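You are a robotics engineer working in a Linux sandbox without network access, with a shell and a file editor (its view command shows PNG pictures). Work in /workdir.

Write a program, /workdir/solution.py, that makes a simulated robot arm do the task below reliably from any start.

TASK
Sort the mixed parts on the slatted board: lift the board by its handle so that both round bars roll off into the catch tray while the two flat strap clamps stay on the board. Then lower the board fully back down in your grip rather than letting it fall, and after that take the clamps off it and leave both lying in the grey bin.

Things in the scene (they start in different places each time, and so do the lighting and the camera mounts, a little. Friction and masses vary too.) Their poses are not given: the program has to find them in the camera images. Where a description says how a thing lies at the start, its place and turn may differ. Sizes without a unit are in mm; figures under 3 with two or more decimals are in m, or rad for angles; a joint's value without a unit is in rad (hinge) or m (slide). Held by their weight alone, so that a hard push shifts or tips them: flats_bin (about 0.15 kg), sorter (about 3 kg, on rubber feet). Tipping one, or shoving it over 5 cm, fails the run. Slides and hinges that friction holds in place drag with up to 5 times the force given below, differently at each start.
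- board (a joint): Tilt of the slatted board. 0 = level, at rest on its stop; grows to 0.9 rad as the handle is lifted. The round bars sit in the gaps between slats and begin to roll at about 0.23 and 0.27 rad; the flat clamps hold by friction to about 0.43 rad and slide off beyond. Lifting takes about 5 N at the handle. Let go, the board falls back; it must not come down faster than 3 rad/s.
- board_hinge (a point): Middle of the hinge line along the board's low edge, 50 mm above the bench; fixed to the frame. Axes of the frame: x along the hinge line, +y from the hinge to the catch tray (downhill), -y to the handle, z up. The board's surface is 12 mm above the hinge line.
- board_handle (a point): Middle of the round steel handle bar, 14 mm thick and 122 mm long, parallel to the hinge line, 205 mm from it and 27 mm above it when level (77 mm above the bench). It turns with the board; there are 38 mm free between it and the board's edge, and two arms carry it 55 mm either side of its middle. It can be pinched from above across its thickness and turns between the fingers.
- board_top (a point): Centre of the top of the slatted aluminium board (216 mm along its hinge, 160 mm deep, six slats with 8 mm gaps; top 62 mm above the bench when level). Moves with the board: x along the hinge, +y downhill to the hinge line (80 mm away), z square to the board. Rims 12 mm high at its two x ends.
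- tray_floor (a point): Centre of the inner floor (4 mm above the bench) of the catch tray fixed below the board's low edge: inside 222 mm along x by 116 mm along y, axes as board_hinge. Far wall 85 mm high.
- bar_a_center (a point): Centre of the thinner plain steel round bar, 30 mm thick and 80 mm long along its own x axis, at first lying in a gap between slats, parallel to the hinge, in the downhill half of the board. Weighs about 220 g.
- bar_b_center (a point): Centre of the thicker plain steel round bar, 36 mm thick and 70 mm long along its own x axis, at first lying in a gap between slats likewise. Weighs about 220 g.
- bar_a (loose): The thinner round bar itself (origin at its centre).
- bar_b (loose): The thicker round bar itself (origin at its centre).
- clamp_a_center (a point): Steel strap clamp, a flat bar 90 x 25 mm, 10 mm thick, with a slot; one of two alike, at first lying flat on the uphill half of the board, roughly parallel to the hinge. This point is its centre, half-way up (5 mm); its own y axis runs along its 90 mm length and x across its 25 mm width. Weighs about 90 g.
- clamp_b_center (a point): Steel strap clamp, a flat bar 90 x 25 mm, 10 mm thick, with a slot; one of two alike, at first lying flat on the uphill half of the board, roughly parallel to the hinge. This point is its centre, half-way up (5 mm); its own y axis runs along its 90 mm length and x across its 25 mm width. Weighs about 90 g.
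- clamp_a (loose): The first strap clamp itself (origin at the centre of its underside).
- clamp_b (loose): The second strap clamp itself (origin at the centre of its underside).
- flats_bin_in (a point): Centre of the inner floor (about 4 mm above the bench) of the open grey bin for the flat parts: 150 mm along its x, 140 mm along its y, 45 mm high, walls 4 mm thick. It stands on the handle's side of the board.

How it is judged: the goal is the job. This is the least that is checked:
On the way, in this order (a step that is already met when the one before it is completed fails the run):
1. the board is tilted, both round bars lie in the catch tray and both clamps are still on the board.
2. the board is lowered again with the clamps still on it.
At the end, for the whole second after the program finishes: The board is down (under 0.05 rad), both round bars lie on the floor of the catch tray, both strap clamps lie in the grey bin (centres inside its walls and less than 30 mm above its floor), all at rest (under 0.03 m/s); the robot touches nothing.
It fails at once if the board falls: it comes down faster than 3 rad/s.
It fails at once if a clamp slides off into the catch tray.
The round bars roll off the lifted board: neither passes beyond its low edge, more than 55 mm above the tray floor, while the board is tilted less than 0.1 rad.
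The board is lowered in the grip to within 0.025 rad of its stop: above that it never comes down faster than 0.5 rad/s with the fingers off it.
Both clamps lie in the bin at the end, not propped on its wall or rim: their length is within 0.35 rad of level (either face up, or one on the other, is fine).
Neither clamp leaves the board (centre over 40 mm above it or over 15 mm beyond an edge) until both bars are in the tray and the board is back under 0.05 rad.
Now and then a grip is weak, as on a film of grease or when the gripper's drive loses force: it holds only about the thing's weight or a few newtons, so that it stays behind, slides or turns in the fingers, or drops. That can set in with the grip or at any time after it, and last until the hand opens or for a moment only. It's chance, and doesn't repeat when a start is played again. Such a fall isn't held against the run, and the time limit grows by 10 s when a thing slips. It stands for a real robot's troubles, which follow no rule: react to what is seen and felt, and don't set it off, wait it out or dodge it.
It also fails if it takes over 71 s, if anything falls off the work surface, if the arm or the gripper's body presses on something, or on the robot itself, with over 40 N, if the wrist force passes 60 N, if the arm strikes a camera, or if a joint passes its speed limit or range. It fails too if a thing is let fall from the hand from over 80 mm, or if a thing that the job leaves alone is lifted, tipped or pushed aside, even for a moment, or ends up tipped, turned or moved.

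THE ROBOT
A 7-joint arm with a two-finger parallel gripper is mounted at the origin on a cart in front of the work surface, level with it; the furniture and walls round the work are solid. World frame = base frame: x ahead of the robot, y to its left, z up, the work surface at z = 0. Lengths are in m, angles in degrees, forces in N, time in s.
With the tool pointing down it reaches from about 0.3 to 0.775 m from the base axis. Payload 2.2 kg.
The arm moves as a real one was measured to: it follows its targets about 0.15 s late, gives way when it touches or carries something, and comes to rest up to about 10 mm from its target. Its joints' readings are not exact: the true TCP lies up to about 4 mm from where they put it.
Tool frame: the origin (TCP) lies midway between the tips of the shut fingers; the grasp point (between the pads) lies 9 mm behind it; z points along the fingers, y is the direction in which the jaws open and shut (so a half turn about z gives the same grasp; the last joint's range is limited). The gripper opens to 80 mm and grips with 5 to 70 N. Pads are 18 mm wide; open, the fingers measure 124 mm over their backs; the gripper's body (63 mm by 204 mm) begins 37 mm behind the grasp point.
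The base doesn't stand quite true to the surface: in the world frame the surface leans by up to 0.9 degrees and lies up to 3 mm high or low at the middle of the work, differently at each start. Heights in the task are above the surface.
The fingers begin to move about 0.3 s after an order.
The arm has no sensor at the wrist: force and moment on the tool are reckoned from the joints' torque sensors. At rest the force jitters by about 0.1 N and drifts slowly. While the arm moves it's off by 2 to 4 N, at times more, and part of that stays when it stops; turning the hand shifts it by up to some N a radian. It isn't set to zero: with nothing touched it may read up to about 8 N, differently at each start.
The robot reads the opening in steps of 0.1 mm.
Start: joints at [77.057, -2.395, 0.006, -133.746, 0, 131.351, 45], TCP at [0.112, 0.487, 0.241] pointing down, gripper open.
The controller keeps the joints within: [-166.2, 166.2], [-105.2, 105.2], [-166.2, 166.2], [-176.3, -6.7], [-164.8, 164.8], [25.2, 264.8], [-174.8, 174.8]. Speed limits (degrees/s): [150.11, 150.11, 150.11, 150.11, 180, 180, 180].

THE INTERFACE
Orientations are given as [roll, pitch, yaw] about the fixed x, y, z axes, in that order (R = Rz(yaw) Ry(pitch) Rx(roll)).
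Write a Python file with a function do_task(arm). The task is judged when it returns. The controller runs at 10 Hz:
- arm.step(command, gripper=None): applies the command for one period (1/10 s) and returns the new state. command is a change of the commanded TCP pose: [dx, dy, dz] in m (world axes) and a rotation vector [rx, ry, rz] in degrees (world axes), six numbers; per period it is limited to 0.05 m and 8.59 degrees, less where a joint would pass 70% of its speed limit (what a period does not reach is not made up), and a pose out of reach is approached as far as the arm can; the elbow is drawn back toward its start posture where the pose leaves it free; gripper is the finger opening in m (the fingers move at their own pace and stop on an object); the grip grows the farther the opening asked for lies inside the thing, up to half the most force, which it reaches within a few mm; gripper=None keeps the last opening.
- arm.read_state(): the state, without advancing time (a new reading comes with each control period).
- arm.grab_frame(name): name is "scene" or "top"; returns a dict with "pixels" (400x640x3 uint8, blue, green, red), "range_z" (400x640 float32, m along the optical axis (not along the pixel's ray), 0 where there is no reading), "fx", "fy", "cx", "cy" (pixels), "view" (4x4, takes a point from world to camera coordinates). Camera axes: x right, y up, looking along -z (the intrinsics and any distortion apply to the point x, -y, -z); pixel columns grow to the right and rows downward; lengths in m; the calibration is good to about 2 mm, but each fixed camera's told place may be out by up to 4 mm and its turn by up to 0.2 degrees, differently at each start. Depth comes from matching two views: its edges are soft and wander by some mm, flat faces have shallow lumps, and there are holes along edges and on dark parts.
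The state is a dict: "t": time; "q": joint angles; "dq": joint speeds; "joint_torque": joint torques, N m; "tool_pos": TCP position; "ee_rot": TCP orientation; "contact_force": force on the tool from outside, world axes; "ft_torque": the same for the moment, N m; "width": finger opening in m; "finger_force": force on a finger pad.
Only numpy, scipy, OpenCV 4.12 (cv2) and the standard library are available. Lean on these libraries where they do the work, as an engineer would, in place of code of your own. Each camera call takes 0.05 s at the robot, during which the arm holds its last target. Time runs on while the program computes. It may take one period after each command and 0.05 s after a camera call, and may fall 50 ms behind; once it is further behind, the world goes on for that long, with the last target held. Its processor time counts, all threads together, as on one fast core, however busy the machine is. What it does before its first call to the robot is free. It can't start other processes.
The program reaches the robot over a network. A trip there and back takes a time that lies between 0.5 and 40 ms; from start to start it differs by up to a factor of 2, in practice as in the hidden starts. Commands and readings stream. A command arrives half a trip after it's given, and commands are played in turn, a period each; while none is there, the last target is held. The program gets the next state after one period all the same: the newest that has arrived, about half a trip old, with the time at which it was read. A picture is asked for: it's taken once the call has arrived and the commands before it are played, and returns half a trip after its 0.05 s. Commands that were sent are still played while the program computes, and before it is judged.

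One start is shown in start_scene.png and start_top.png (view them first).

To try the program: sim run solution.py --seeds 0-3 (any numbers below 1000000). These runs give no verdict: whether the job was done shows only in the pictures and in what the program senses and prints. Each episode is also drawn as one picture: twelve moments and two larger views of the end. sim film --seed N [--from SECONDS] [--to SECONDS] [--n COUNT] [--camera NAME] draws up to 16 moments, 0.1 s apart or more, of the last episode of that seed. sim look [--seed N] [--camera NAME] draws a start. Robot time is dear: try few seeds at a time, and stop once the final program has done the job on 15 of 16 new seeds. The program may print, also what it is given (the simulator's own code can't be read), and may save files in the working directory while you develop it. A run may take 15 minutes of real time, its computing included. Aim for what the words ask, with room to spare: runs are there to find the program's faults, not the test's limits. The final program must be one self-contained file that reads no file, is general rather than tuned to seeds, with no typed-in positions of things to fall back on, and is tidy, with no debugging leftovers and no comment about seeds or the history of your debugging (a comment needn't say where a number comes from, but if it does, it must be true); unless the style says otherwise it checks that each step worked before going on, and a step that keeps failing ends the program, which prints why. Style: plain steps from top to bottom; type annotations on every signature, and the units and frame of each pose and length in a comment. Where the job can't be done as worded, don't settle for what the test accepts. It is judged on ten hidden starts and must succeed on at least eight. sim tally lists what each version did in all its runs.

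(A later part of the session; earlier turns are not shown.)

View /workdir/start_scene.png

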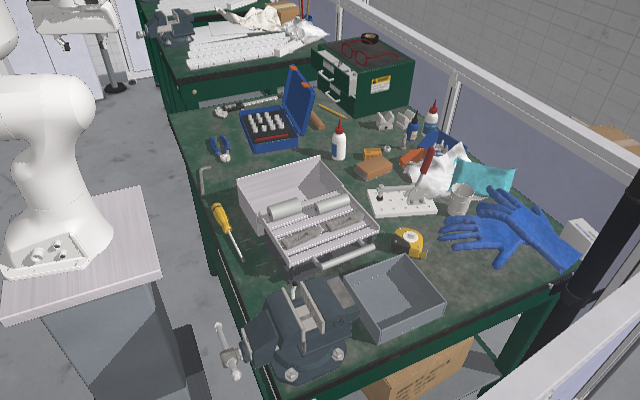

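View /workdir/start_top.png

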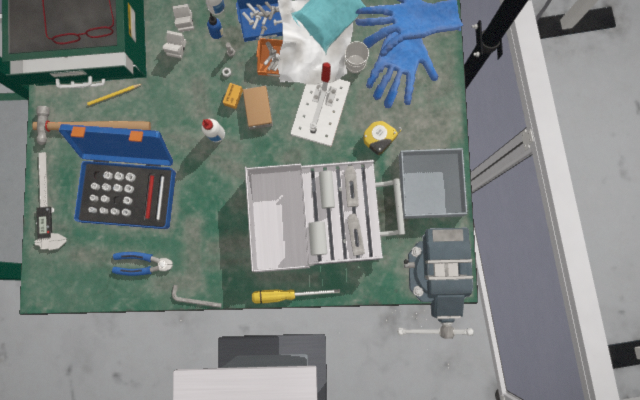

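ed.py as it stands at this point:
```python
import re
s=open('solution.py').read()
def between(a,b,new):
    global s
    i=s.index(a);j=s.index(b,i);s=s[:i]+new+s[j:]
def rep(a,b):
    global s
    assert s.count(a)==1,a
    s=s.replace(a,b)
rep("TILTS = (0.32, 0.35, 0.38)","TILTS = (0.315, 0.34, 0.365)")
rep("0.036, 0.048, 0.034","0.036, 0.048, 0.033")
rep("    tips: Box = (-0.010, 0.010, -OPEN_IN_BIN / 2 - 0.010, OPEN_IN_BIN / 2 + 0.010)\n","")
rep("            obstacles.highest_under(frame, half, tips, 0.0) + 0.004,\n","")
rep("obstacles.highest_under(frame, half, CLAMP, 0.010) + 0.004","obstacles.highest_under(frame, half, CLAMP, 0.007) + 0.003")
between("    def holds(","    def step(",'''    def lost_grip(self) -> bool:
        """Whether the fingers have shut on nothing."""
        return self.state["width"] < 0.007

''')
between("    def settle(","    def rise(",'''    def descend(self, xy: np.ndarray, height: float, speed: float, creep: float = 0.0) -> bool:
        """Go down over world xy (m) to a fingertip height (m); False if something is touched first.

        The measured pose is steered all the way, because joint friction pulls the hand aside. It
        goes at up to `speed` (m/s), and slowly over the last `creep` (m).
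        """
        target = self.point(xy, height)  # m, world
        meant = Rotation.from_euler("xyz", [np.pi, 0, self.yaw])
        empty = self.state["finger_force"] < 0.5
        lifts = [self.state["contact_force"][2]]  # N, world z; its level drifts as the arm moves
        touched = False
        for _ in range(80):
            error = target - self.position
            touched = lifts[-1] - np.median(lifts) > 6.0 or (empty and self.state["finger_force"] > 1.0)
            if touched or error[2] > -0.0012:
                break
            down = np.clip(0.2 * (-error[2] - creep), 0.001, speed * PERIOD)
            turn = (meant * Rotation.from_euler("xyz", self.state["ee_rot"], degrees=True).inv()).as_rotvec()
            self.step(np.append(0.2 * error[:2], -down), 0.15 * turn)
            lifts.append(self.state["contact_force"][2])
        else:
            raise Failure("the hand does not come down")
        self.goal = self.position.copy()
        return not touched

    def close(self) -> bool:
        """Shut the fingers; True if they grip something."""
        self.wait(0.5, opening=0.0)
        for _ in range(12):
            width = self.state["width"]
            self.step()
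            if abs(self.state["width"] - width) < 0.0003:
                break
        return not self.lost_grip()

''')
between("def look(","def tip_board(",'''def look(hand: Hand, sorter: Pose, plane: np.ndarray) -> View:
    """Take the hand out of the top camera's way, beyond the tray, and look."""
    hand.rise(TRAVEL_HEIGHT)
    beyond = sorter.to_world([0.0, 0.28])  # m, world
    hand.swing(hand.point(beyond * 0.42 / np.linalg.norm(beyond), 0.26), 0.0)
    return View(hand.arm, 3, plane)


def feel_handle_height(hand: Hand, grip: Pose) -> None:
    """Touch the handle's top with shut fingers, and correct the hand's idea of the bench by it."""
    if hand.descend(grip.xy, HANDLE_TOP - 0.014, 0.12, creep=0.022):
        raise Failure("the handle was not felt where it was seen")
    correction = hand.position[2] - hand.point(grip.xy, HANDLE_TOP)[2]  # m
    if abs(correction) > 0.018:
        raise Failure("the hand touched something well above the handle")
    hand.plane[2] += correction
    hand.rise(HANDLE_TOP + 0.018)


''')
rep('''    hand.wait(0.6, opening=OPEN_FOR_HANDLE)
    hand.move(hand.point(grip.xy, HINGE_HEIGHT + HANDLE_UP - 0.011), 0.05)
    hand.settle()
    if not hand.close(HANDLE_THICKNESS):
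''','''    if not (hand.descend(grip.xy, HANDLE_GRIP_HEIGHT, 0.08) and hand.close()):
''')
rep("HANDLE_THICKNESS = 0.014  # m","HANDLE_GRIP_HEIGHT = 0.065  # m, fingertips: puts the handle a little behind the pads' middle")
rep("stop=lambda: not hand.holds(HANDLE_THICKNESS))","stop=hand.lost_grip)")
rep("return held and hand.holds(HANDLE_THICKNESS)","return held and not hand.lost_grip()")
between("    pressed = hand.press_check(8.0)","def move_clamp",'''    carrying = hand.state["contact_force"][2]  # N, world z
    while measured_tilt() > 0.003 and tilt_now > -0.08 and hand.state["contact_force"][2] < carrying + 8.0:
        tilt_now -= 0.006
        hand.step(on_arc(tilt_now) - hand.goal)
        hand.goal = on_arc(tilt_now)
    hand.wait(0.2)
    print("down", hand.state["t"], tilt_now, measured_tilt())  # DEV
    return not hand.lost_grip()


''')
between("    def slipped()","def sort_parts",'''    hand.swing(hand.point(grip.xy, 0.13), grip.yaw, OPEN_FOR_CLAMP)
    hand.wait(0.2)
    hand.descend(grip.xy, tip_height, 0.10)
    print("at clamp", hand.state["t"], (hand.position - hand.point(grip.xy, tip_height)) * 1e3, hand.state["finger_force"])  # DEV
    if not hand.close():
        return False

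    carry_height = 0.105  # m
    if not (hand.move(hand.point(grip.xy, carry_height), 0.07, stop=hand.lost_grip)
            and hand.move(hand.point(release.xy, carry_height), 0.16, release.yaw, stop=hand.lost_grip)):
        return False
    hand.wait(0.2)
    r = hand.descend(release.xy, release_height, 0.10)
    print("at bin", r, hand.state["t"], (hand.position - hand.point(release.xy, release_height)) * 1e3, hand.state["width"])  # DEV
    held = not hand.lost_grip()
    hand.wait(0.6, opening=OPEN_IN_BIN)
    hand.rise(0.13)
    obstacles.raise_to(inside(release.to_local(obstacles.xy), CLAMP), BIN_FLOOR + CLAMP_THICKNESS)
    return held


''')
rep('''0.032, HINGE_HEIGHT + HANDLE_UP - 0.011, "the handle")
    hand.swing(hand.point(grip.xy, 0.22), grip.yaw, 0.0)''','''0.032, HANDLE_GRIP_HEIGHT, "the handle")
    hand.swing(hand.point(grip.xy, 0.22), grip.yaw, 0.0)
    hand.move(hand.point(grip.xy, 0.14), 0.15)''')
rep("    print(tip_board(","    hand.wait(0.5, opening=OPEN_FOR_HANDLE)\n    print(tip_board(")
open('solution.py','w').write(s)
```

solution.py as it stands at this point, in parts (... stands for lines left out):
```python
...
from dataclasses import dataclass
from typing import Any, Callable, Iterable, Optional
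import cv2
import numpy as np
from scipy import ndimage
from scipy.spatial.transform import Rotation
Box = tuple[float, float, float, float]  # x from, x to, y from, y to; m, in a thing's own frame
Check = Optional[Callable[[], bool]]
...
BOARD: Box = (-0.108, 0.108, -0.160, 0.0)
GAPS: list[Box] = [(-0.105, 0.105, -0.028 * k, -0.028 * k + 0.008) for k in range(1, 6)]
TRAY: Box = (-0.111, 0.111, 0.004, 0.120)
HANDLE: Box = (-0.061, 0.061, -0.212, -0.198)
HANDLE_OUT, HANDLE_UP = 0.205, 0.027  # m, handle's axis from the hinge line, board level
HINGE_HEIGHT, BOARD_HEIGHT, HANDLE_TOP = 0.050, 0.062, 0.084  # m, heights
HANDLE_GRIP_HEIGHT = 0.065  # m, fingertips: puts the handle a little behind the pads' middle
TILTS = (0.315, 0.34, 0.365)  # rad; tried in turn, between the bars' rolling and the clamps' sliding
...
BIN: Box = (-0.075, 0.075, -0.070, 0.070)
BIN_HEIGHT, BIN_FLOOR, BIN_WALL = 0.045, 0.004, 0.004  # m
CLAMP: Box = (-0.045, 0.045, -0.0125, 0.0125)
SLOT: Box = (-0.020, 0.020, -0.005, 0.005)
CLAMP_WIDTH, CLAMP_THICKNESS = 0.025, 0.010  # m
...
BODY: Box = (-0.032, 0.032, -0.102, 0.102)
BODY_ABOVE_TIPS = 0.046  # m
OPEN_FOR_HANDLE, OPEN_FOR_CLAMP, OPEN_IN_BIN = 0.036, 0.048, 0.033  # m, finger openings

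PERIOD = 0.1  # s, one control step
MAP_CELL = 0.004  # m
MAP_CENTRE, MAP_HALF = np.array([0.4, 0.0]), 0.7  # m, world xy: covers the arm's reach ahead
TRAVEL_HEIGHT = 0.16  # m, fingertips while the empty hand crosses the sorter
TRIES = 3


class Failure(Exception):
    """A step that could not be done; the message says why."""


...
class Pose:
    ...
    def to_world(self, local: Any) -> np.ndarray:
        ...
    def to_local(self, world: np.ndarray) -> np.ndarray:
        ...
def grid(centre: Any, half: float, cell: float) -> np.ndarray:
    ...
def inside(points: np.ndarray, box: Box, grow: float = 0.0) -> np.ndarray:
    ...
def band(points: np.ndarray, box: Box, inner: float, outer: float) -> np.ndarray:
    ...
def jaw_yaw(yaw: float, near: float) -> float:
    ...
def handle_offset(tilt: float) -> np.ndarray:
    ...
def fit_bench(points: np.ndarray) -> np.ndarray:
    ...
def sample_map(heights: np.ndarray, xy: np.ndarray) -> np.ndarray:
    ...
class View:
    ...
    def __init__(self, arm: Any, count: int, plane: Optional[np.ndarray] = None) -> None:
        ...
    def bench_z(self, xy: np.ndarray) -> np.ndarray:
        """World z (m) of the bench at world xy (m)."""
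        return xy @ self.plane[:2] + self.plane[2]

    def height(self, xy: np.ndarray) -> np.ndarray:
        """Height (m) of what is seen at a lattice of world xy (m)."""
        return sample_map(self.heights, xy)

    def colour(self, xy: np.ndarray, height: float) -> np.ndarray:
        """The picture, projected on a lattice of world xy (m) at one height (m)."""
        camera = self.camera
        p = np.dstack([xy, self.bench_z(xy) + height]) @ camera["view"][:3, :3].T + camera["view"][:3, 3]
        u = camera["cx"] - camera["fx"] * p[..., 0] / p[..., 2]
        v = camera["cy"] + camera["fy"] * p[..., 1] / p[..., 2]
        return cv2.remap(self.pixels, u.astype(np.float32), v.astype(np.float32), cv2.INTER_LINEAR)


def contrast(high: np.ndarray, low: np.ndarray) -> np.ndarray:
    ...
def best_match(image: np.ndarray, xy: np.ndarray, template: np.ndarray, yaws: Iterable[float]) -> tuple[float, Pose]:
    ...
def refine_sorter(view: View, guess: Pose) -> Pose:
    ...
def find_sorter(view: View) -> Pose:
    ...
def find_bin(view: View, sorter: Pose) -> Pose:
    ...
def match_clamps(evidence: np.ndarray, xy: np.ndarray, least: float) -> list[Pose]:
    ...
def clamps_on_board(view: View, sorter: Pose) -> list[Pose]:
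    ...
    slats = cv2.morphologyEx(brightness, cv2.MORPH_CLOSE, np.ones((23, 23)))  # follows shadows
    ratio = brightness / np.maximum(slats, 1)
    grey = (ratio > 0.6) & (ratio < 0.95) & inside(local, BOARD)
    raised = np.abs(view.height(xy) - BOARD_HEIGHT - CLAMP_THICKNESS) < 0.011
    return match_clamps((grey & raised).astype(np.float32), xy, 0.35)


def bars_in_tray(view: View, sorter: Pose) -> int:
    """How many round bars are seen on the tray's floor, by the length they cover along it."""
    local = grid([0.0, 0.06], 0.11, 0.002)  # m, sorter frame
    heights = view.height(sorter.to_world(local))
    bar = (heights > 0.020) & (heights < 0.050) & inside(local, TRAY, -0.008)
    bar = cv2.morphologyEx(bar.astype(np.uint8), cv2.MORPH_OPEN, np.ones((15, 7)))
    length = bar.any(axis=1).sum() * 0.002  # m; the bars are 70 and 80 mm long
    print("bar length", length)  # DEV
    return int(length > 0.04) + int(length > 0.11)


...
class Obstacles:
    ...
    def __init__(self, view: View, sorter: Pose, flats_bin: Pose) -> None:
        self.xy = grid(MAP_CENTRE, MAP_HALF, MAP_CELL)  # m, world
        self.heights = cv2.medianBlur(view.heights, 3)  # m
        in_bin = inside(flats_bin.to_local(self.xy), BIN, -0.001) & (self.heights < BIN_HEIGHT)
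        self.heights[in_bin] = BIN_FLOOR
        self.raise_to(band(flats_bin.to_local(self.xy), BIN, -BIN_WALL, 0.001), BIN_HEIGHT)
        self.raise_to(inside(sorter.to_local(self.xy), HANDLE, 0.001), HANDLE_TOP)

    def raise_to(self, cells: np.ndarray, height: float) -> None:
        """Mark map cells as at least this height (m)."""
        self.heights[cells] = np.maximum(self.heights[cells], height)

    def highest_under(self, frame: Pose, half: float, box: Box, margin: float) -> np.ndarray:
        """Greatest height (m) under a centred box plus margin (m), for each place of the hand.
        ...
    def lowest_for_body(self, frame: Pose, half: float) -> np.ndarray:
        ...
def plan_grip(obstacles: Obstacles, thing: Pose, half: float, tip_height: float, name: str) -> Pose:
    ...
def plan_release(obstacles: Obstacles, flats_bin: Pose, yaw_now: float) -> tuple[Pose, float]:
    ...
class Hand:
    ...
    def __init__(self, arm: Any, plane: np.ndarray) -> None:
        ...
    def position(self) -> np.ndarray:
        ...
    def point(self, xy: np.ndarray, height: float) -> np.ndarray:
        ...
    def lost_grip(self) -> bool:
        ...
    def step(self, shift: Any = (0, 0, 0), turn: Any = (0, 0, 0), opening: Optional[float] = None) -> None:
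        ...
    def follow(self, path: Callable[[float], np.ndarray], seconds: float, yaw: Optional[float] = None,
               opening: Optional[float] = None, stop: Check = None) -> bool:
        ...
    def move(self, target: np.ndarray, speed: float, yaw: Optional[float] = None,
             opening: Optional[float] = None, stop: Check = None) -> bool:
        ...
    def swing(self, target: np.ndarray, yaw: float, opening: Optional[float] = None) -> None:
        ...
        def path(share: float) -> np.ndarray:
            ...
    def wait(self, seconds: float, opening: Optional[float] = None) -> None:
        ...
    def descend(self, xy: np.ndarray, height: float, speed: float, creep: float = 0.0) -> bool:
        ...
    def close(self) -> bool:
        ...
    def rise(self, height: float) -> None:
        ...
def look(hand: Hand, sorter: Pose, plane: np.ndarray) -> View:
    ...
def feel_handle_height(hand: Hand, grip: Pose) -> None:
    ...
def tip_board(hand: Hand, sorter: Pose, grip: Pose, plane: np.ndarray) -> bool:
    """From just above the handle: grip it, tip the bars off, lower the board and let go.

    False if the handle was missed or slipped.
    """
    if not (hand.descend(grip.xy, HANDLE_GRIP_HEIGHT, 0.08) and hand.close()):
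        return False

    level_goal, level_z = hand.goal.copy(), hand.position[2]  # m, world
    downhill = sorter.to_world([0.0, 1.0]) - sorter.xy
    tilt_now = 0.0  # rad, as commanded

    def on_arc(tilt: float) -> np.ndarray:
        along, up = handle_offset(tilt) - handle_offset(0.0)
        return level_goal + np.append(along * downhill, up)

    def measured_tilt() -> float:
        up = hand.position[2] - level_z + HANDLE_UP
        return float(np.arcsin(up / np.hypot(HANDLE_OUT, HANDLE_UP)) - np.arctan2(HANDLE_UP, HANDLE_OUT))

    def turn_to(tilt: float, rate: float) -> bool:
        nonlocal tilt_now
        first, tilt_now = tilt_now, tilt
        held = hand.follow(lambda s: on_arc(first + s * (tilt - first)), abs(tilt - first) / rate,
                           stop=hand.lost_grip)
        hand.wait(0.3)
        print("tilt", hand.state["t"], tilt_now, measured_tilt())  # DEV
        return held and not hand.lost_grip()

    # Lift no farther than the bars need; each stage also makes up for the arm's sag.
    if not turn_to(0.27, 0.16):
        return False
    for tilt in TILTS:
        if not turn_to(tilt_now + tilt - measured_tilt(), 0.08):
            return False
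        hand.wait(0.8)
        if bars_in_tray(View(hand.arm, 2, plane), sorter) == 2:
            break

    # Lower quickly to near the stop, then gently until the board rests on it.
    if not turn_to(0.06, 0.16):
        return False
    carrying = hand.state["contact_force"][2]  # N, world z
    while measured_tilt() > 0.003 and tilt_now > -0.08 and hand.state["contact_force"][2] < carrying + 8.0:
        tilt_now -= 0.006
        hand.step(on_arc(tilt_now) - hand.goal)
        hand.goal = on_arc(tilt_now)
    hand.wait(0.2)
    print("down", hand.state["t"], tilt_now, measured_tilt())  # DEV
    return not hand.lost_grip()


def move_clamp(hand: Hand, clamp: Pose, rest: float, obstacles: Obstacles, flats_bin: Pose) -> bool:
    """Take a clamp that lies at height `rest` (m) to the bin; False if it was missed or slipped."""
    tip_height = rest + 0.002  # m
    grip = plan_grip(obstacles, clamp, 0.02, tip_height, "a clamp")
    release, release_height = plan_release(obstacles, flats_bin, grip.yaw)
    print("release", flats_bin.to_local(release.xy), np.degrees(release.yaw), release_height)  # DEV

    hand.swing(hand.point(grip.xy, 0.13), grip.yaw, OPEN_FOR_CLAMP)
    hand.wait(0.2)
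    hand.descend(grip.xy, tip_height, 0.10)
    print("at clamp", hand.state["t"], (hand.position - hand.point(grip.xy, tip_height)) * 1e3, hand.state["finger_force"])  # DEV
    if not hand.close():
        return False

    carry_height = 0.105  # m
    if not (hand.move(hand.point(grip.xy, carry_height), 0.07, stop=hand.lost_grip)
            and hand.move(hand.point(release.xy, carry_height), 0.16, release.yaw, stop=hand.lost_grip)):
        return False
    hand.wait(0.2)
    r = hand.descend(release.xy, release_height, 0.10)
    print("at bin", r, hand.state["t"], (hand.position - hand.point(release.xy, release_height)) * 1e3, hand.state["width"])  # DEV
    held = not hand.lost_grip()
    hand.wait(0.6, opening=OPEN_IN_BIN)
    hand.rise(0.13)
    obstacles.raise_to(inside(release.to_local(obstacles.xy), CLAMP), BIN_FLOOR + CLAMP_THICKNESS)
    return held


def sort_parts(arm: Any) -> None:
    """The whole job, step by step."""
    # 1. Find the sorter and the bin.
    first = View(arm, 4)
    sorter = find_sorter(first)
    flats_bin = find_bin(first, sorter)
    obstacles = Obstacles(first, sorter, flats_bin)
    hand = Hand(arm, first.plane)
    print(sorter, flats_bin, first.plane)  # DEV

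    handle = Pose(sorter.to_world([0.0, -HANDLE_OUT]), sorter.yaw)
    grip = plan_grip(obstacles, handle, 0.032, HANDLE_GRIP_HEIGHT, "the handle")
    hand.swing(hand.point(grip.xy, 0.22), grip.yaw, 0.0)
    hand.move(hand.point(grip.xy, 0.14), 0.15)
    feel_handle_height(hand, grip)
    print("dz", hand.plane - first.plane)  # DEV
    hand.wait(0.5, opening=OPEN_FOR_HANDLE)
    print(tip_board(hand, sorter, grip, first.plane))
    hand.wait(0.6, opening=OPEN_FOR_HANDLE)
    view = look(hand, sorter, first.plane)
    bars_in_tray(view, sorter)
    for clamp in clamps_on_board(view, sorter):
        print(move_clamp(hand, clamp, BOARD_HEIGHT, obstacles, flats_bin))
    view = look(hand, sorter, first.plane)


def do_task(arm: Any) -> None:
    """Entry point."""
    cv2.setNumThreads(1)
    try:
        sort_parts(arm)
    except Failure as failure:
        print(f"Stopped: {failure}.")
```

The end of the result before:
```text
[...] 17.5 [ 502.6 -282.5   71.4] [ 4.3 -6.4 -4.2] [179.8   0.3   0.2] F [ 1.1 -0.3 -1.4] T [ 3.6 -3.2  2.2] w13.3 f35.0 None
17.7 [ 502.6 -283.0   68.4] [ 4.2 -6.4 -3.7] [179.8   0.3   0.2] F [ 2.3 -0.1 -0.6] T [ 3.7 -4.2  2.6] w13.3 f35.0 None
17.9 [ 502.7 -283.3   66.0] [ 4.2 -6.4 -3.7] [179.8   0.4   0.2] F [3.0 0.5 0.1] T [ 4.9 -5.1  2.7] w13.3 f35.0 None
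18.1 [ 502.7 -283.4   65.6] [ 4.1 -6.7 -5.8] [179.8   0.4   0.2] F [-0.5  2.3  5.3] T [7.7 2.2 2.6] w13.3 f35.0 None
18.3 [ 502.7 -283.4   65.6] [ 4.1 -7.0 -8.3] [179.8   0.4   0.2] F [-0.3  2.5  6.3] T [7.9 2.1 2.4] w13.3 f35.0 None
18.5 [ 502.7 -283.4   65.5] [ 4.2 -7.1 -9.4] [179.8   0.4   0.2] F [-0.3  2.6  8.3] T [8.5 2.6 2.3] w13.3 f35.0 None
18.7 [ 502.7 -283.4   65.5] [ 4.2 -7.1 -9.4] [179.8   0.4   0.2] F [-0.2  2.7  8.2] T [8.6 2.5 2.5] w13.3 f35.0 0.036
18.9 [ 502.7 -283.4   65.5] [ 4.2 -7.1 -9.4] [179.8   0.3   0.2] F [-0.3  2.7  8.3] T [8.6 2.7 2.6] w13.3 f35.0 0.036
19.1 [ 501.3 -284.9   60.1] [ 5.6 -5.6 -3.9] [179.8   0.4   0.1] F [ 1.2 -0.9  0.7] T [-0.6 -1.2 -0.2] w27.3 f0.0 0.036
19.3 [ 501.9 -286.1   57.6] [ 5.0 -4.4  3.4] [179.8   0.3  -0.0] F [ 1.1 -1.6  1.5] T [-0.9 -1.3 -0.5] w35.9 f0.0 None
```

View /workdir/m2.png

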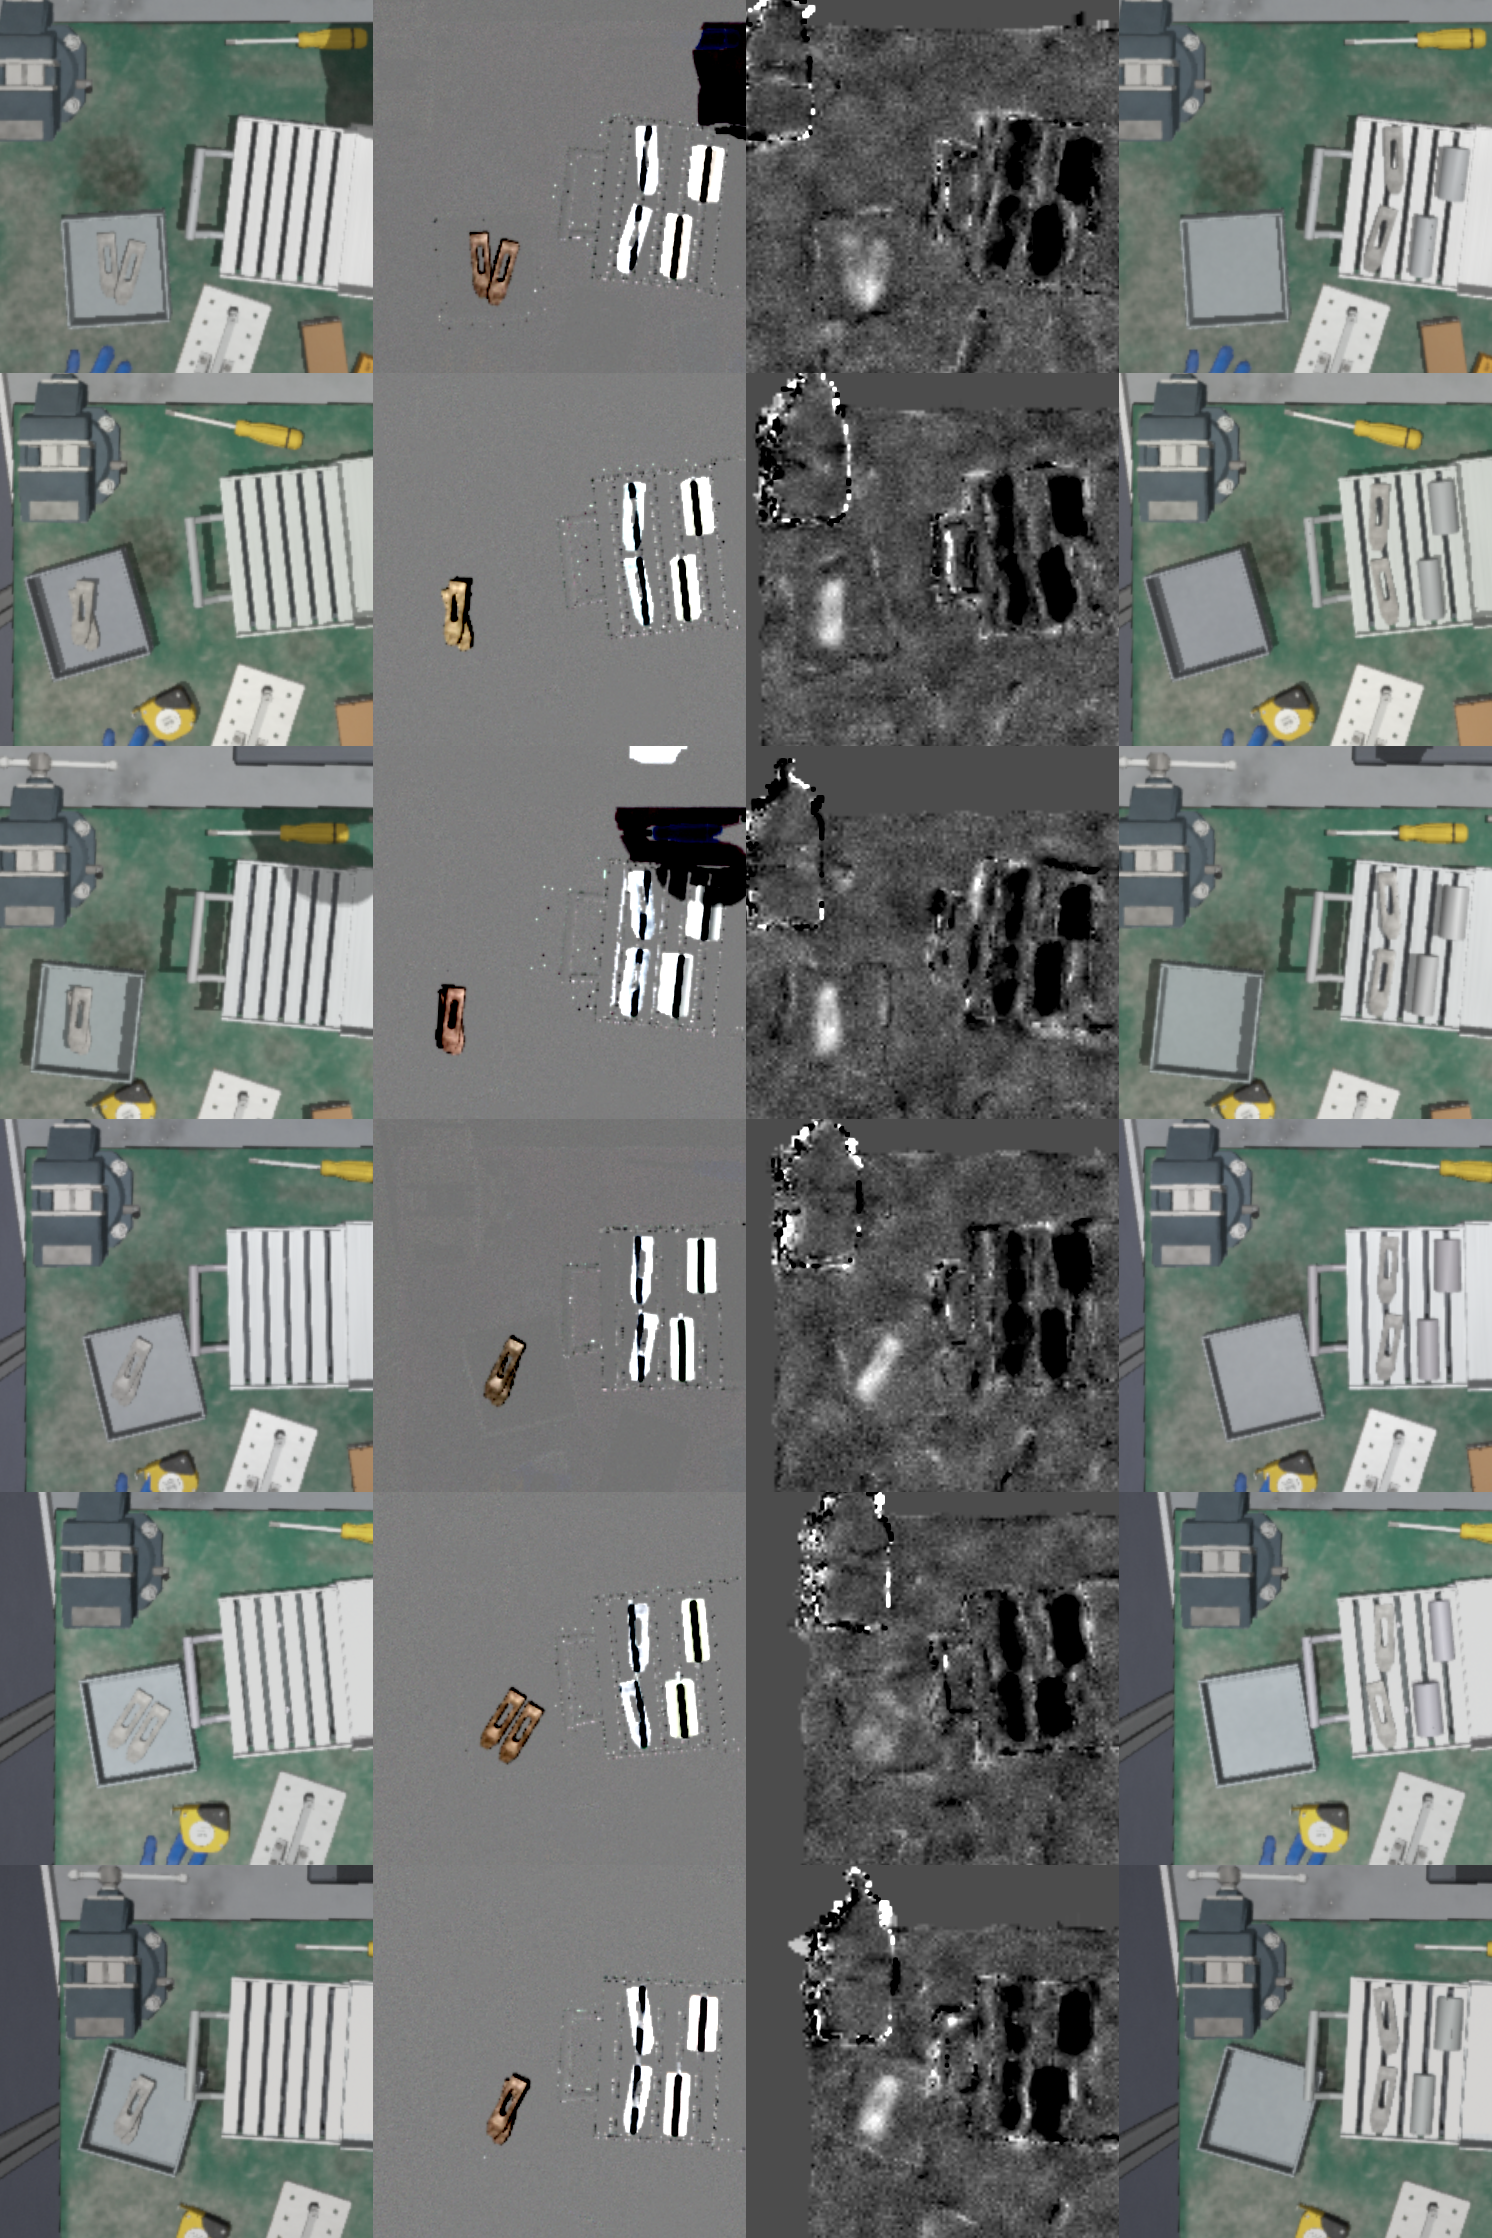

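```bash
cd /workdir; cat > ed2.py <<'E'
exec(open('ed.py').read().split('rep("TILTS')[0])
rep('''    def colour(self, xy: np.ndarray, height: float) -> np.ndarray:
        """The picture, projected on a lattice of world xy (m) at one height (m)."""''','''    def colour(self, xy: np.ndarray, height: float | np.ndarray) -> np.ndarray:
        """The picture, projected on a lattice of world xy (m) at one height or one for each (m)."""''')
rep("def bars_in_tray(",'''def clamps_off_board(view: View, first: View, sorter: Pose) -> list[tuple[Pose, np.ndarray]]:
    """Clamps in the bin or dropped on the way to it, with the heights (m) seen on each.

    They show as changes since the first view that are not dark enough to be shadows.
    """
    xy = grid(sorter.to_world([0.0, -0.28]), 0.3, 0.002)
    heights = view.height(xy)
    surface = np.maximum(cv2.medianBlur(heights, 5), CLAMP_THICKNESS)
    now, before = view.colour(xy, surface), first.colour(xy, surface)
    before *= np.median(now / np.maximum(before, 1), axis=(0, 1))  # the exposure may have changed
    changed = (np.abs(now - before).max(axis=-1) > 5) & (now.sum(axis=-1) > 0.75 * before.sum(axis=-1))
    # On the board itself, the change is the parts' being gone; only the uphill slat was bare.
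    changed &= ~inside(sorter.to_local(xy), (-0.125, 0.125, -0.145, 0.3))
    clamps = match_clamps(changed.astype(np.float32), xy, 0.35)
    return [(clamp, heights[inside(clamp.to_local(xy), CLAMP, -0.004)]) for clamp in clamps]


def lies_in_bin(clamp: Pose, heights: np.ndarray, flats_bin: Pose) -> bool:
    """Whether a clamp with these heights (m) on it is inside the bin and not propped on the rim."""
    return bool(inside(flats_bin.to_local(clamp.xy), BIN, -BIN_WALL) and np.percentile(heights, 90) < 0.036)


def bars_in_tray(''')
rep('''    def raise_to(''','''    def add_binned(self, clamp: Pose) -> None:
        """Mark a clamp that lies on the bin's floor."""
        self.raise_to(inside(clamp.to_local(self.xy), CLAMP), BIN_FLOOR + CLAMP_THICKNESS)

    def raise_to(''')
rep("    obstacles.raise_to(inside(release.to_local(obstacles.xy), CLAMP), BIN_FLOOR + CLAMP_THICKNESS)\n","    obstacles.add_binned(release)\n")
rep("    hand.rise(0.13)\n","    hand.rise(CARRY_HEIGHT)\n")
rep("hand.point(grip.xy, 0.13), grip.yaw, OPEN_FOR_CLAMP","hand.point(grip.xy, CARRY_HEIGHT), grip.yaw, OPEN_FOR_CLAMP")
rep("    carry_height = 0.105  # m\n","")
s=s.replace("carry_height","CARRY_HEIGHT")
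rep("hand.move(hand.point(grip.xy, CARRY_HEIGHT), 0.07,","hand.move(hand.point(grip.xy, CARRY_HEIGHT), 0.08,")
rep("TRAVEL_HEIGHT = 0.16  # m, fingertips while the empty hand crosses the sorter\nTRIES = 3",
"""CARRY_HEIGHT = 0.13  # m, fingertips between board and bin: even a dangling clamp clears the handle
TRAVEL_HEIGHT = 0.16  # m, fingertips when the empty hand sets off across the sorter
TRIES = 3""")
rep('''    if not hand.close():
        return False

    if not (hand.move''','''    blocked = hand.position[2] > hand.point(grip.xy, rest + CLAMP_THICKNESS)[2]
    if blocked or not hand.close():
        return False

    if not (hand.move''')
between("    while measured_tilt() > 0.003","        tilt_now -= 0.006",'''    while measured_tilt() > 0.0 and hand.state["contact_force"][2] < carrying + 8.0:
        if hand.lost_grip():
            return False
        if tilt_now < -0.15:
            raise Failure("the board does not come down to its stop")
''')
rep('''From just above the handle: grip it, tip the bars off, lower the board and let go.

    False if the handle was missed or slipped.
    """''','''From above the handle: grip it, tip the bars off and lower the board onto its stop.

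    False if the handle was missed or slipped.
    """''')
between("def sort_parts","def do_task",'''def sort_parts(arm: Any) -> None:
    """The whole job, step by step."""
    # 1. Find the sorter and the bin, and a place on the handle where the hand has room.
    first = View(arm, 4)
    sorter = find_sorter(first)
    flats_bin = find_bin(first, sorter)
    handle = Pose(sorter.to_world([0.0, -HANDLE_OUT]), sorter.yaw)
    grip = plan_grip(Obstacles(first, sorter, flats_bin), handle, 0.032, HANDLE_GRIP_HEIGHT, "the handle")

    # 2. Touch the handle, as neither camera nor arm knows heights well enough for the thin clamps.
    hand = Hand(arm, first.plane)
    hand.swing(hand.point(grip.xy, 0.22), grip.yaw, 0.0)
    hand.move(hand.point(grip.xy, 0.14), 0.15)
    feel_handle_height(hand, grip)
    hand.wait(0.5, opening=OPEN_FOR_HANDLE)

    # 3. Tip the bars off and lower the board, then see that both bars are in the tray.
    for attempt in range(TRIES):
        if attempt > 0:
            hand.swing(hand.point(grip.xy, CARRY_HEIGHT), grip.yaw)
            hand.wait(0.2)
        lowered = tip_board(hand, sorter, grip, first.plane)
        hand.wait(0.6, opening=OPEN_FOR_HANDLE)
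        view = look(hand, sorter, first.plane)
        if lowered and bars_in_tray(view, sorter) == 2:
            break
        print("A bar is not in the tray." if lowered else "The handle was missed or slipped.")
    else:
        raise Failure("the board could not be tipped clear of both bars and lowered in the grip")

    # 4. Take every clamp that is not lying in the bin there, and look again until none is left.
    set_down = 0
    for attempt in range(TRIES + 2):
        obstacles = Obstacles(view, sorter, flats_bin)
        waiting = [(clamp, BOARD_HEIGHT) for clamp in clamps_on_board(view, sorter)]  # with height under it, m
        binned = 0
        for clamp, heights in clamps_off_board(view, first, sorter):
            print("off", flats_bin.to_local(clamp.xy), np.percentile(heights, [10, 50, 90]))  # DEV
            if lies_in_bin(clamp, heights, flats_bin):
                obstacles.add_binned(clamp)
                binned += 1
            else:
                waiting.append((clamp, max(float(np.median(heights)) - CLAMP_THICKNESS, 0.0)))
        if not waiting:
            break
        if attempt > TRIES:
            raise Failure("a clamp could not be brought to the bin")
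        for clamp, rest in waiting:
            if not move_clamp(hand, clamp, rest, obstacles, flats_bin):
                print("A clamp was missed or slipped.")
                hand.wait(0.4, opening=OPEN_IN_BIN)
                break
            set_down += 1
        view = look(hand, sorter, first.plane)

    # 5. Account for both clamps; one lying on the other is seen as one.
    if binned == 0 or max(binned, set_down) < 2:
        raise Failure("no clamp is seen outside the bin, but both could not be confirmed in it")
    print("Done: both bars are in the tray, the board is down and both clamps are in the bin.")


''')
open('solution.py','w').write(s)
E
python3 ed2.py
cat > inj.txt <<'E'

# fault injection, development only: open the fingers at a chosen point
_step=_W.step
def _inj(s,c,gripper=None):
    st=s.log[-1][2] if s.log else None
    if not hasattr(s,'n'): s.n=0;s.cnt=0;s.g=0.08
    if gripper is not None:s.g=gripper
    if st is not None and s.n==0 and st['finger_force']>20:
        if COND(s,st): s.n=1;print('INJECT',st['t'],st['tool_pos'])
    if 0<s.n<=4: s.n+=1;return _step(s,c,st['width']+.006 if s.n==2 else None)
    if s.n==5: s.n+=1;return _step(s,c,s.g)
    return _step(s,c,gripper)
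_W.step=_inj
E
mk(){ (cat solution.py wrap.txt inj.txt; echo "COND=lambda s,st: $2") > $1; }
mk iA.py "st['width']<.016 and st['tool_pos'][2]>.095"
mk iB.py "st['width']>.02 and st['tool_pos'][1]<-.235"
sim run iA.py --seeds 5; sim run iB.py --seeds 1,2,6
```

```text
seed 5: ran (61.07 s, 0.62 s of it while the program computed)
  peaks (forces smoothed over 0.04 s; joint_speed as a share of its limit): {'wrist_N': 10.01, 'joint_speed': 0.33}
  printed:
    INJECT 10.575 [ 0.50094817 -0.29157298  0.09665396]
    tilt 11.075 0.27 0.2192339100511145
    tilt 11.775 0.3657660899488855 0.25537142790365064
    The handle was missed or slipped.
    tilt 20.9 0.27 0.19499713758846146
    tilt 22.8 0.3900028624115385 0.3246828575944636
    bar length 0.15
    tilt 26.15 0.06 0.05549301581055208
    down 27.75 -0.023999999999999994 -0.00027587352111871355
    bar length 0.154
    clamp score 0.79 Pose(xy=array([ 0.457, -0.19 ]), yaw=-0.05235987755982989)
    clamp score 0.75 Pose(xy=array([ 0.557, -0.198]), yaw=0.0)
    clamp score 0.1 Pose(xy=array([ 0.57853281, -0.26372591]), yaw=0.3665191429188092)
    release [-0.0067176  -0.01506233] -3.999999999999993 0.007000000681728125
    at clamp 33.9833 [ 0.41166196 -0.15864855  0.88618265] 0.0
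    at bin True 39.1833 [ 1.59609665 -1.32209605  1.08590275] 0.024659999999999998
    release [-0.00277837 -0.01575692] -3.9999999999999547 0.017000000923871994
    at clamp 42.9833 [-0.53594667  0.20648744  1.0872239 ] 0.0
    A clamp was missed or slipped.
    clamp score 0.55 Pose(xy=array([ 0.565, -0.204]), yaw=0.0)
    clamp score 0.04 Pose(xy=array([ 0.571, -0.2  ]), yaw=0.0)
    clamp score 0.71 Pose(xy=array([ 0.54253281, -0.43972591]), yaw=-0.05235987755982989)
    clamp score 0.1 Pose(xy=array([ 0.58453281, -0.26572591]), yaw=0.05235987755982989)
    off [-0.00848598 -0.01421827] [0.00780918 0.00974587 0.01300582]
    release [-0.00277837 -0.01575692] -3.9999999999999547 0.017000000923871994
    at clamp 50.0833 [ 0.74089278 -0.16136885  0.75752966] 0.0
    at bin True 54.9833 [ 1.9261087  -0.89357604  1.09545659] 0.024659999999999998
    clamp score 0.01 Pose(xy=array([ 0.597, -0.228]), yaw=-1.5707963267948966)
    clamp score 0.78 Pose(xy=array([ 0.54253281, -0.44172591]), yaw=-0.10471975511965978)
    clamp score 0.14 Pose(xy=array([ 0.55653281, -0.43172591]), yaw=-0.2617993877991494)
    off [-0.00869504 -0.01620732] [0.01296561 0.01787903 0.02139363]
    Done: both bars are in the tray, the board is down and both clamps are in the bin.
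    log 17349638 t 59.7583
seed 5 drawn, picture: /workdir/pics/film_15_5.png
1 run
seed 1: stopped at 71.00 s: out of time (71.0 s, 0.79 s of it while the program computed)
  peaks (forces smoothed over 0.04 s; joint_speed as a share of its limit): {'wrist_N': 9.62, 'joint_speed': 0.39}
  printed:
    tilt 11.4667 0.27 0.20102089237950962
    tilt 13.2667 0.38397910762049037 0.3224275018276468
    bar length 0.154
    tilt 16.5917 0.06 0.057397108538132596
    down 17.9917 -0.011999999999999992 -0.0005155636918626749
    bar length 0.146
    clamp score 0.79 Pose(xy=array([ 0.53397246, -0.16169558]), yaw=0.15707963267948966)
    clamp score 0.57 Pose(xy=array([ 0.43597246, -0.17169558]), yaw=0.0)
    clamp score 0.1 Pose(xy=array([ 0.41087815, -0.22259995]), yaw=-0.15707963267948966)
    release [-4.701871e-17 -1.600000e-02] 15.999999999999996 0.007000000681728125
    at clamp 24.6167 [0.28603634 0.03062762 0.43686353] 0.0
    INJECT 27.0167 [ 0.54675085 -0.24337334  0.13082826]
    at bin False 29.6167 [ 1.84018049 -1.00831578  7.58227979] 0.000411
    A clamp was missed or slipped.
    clamp score 0.61 Pose(xy=array([ 0.43597246, -0.17169558]), yaw=0.0)
    clamp score 0.0 Pose(xy=array([ 0.40197246, -0.20369558]), yaw=1.1519173063162575)
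    clamp score 0.72 Pose(xy=array([ 0.56687815, -0.39459995]), yaw=0.4188790204786391)
    clamp score 0.48 Pose(xy=array([ 0.55887815, -0.48259995]), yaw=0.2617993877991494)
    off [-0.00271153  0.01626803] [0.00805086 0.01091748 0.01606345]
    off [-0.03465771 -0.0661179 ] [0.01716072 0.02275218 0.02743036]
    release [-0.00923109 -0.013667  ] -4.000000000000005 0.017000000923871994
    at clamp 37.6917 [ 0.39486471 -0.32553167  1.05071002] 0.0
    at bin True 42.9917 [ 1.74236749 -0.91285845  1.01685744] 0.024659999999999998
    release [-4.701871e-17 -1.600000e-02] 15.999999999999996 0.017000000923871994
    at clamp 46.7917 [ 1.29271675 -1.40008791  0.43555193] 0.0
    A clamp was missed or slipped.
    clamp score 0.0 Pose(xy=array([ 0.40197246, -0.20369558]), yaw=1.1519173063162575)
    clamp score 0.7 Pose(xy=array([ 0.57087815, -0.41859995]), yaw=-0.05235987755982989)
    clamp score 0.62 Pose(xy=array([ 0.62687815, -0.46459995]), yaw=0.2617993877991494)
    off [-0.00548178 -0.0079048 ] [0.01130984 0.01562263 0.01867848]
    off [ 0.03566956 -0.06755853] [0.01033964 0.0196249  0.02428169]
    release [-4.701871e-17 -1.600000e-02] 15.999999999999996 0.017000000923871994
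    at clamp 57.725 [ 2.16769725 -0.63656597  3.64160778] 1.1124966759234667
    A clamp was missed or slipped.
    clamp score 0.0 Pose(xy=array([ 0.40197246, -0.20369558]), yaw=1.1519173063162575)
    clamp score 0.75 Pose(xy=array([ 0.57287815, -0.41659995]), yaw=0.0)
    clamp score 0.63 Pose(xy=array([ 0.62687815, -0.46459995]), yaw=0.2617993877991494)
    off [-0.00300798 -0.00653355] [0.01128802 0.01576205 0.01962653]
    off [ 0.03566956 -0.06755853] [0.01182085 0.02021329 0.02478813]
    release [-4.701871e-17 -1.600000e-02] 15.999999999999996 0.017000000923871994
    at clamp 68.6667 [ 1.70337776 -1.46387907  3.43619177] 1.172000973019749
    A clamp was missed or slipped.
seed 2: stopped at 46.33 s: the arm or the gripper's body pressed on something with over 40 N (46.33 s, 0.56 s of it while the program computed)
  peaks (forces smoothed over 0.04 s; joint_speed as a share of its limit): {'wrist_N': 10.44, 'joint_speed': 0.66}
  printed:
    tilt 10.7833 0.27 0.1960382248439644
    tilt 12.5833 0.3889617751560356 0.32384114281610454
    bar length 0.16
    tilt 15.925 0.06 0.05766175127360615
    down 17.325 -0.011999999999999992 -0.0003679869921534018
    bar length 0.14200000000000002
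    clamp score 0.6 Pose(xy=array([ 0.41802754, -0.13369558]), yaw=0.0)
    clamp score 0.51 Pose(xy=array([ 0.52402754, -0.14369558]), yaw=-0.15707963267948966)
    clamp score 0.37 Pose(xy=array([ 0.21085839, -0.10477482]), yaw=-1.4660765716752369)
    clamp score 0.16 Pose(xy=array([ 0.21085839, -0.14277482]), yaw=0.7330382858376184)
    off [-0.39878048  0.23450868] [-0.01 -0.01 -0.01]
    release [ 0.00277837 -0.01575692] 4.000000000000005 0.007000000681728125
    at clamp 23.3 [ 0.26275819 -0.21823147  0.86750876] 0.0
    INJECT 26.0 [ 0.4924355  -0.25076437  0.13120529]
    at bin True 28.9 [ 1.8302475  -0.74067293  1.00824253] 0.000411
    A clamp was missed or slipped.
    clamp score 0.48 Pose(xy=array([ 0.52402754, -0.14369558]), yaw=-0.15707963267948966)
    clamp score 0.05 Pose(xy=array([ 0.53402754, -0.13969558]), yaw=-0.15707963267948966)
    clamp score 0.64 Pose(xy=array([ 0.56285839, -0.34077482]), yaw=0.15707963267948966)
    clamp score 0.37 Pose(xy=array([ 0.21085839, -0.10477482]), yaw=-1.4660765716752369)
    off [-0.02404005  0.03659553] [0.00517391 0.01044571 0.01589223]
    off [-0.39878048  0.23450868] [-0.01 -0.01 -0.01]
    release [ 9.62579229e-18 -1.60000000e-02] -5.999999999999996 0.007000000681728125
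    at clamp 37.1917 [ 0.81510209 -0.19859015  0.95165576] 0.0
    at bin True 42.4917 [ 1.67864997 -0.89537336  0.94810949] 0.024659999999999998
    release [0.01969616 0.00347296] -85.99999999999999 0.017000000923871994
seed 6: ran (48.75 s, 0.62 s of it while the program computed)
  peaks (forces smoothed over 0.04 s; joint_speed as a share of its limit): {'wrist_N': 10.02, 'joint_speed': 0.3}
  printed:
    tilt 11.4583 0.27 0.1921341693596537
    tilt 13.3583 0.3928658306403463 0.32329106475917724
    bar length 0.17200000000000001
    tilt 16.6917 0.06 0.05676544235045078
    down 18.5917 -0.04199999999999999 -0.0003781935485073218
    bar length 0.156
    clamp score 0.8 Pose(xy=array([ 0.448, -0.144]), yaw=-0.20943951023931956)
    clamp score 0.75 Pose(xy=array([ 0.548, -0.148]), yaw=0.0)
    clamp score 0.05 Pose(xy=array([ 0.58476461, -0.22193146]), yaw=0.7853981633974483)
    release [-0.008      -0.01385641] -21.000000000000004 0.007000000681728125
    at clamp 24.6167 [ 0.01543056 -0.06788841  1.120136  ] 0.0
    INJECT 27.2167 [ 0.52152813 -0.24863505  0.13480956]
    at bin True 29.8167 [ 1.85798401 -0.59764411  0.97296923] 0.000411
    A clamp was missed or slipped.
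    clamp score 0.81 Pose(xy=array([ 0.548, -0.148]), yaw=0.0)
    clamp score 0.02 Pose(xy=array([ 0.61 , -0.146]), yaw=-1.4660765716752369)
    clamp score 0.66 Pose(xy=array([ 0.58876461, -0.27793146]), yaw=0.0)
    clamp score 0.2 Pose(xy=array([ 0.59676461, -0.38993146]), yaw=0.15707963267948966)
    off [0.00308643 0.04810254] [0.00761875 0.01108021 0.01582749]
    release [-0.008      -0.01385641] -21.000000000000018 0.007000000681728125
    at clamp 37.8833 [0.44618789 0.21962329 0.37357941] 0.0
    at bin True 42.7833 [ 2.0186522  -0.29781178  0.8820439 ] 0.024659999999999998
    clamp score 0.02 Pose(xy=array([ 0.594, -0.108]), yaw=-1.5707963267948966)
    clamp score 0.73 Pose(xy=array([ 0.58676461, -0.33993146]), yaw=-0.3665191429188092)
    clamp score 0.64 Pose(xy=array([ 0.58876461, -0.27793146]), yaw=0.0)
    off [-0.00858788 -0.01282126] [0.00647185 0.00944795 0.01562178]
    off [0.00308643 0.04810254] [0.00936202 0.01316872 0.01732718]
    Done: both bars are in the tray, the board is down and both clamps are in the bin.
    log 20061225 t 47.4417
seed 1 drawn, picture: /workdir/pics/film_18_1.png
seed 2 drawn, picture: /workdir/pics/film_18_2.png
seed 6 drawn, picture: /workdir/pics/film_18_6.png
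3 run
```

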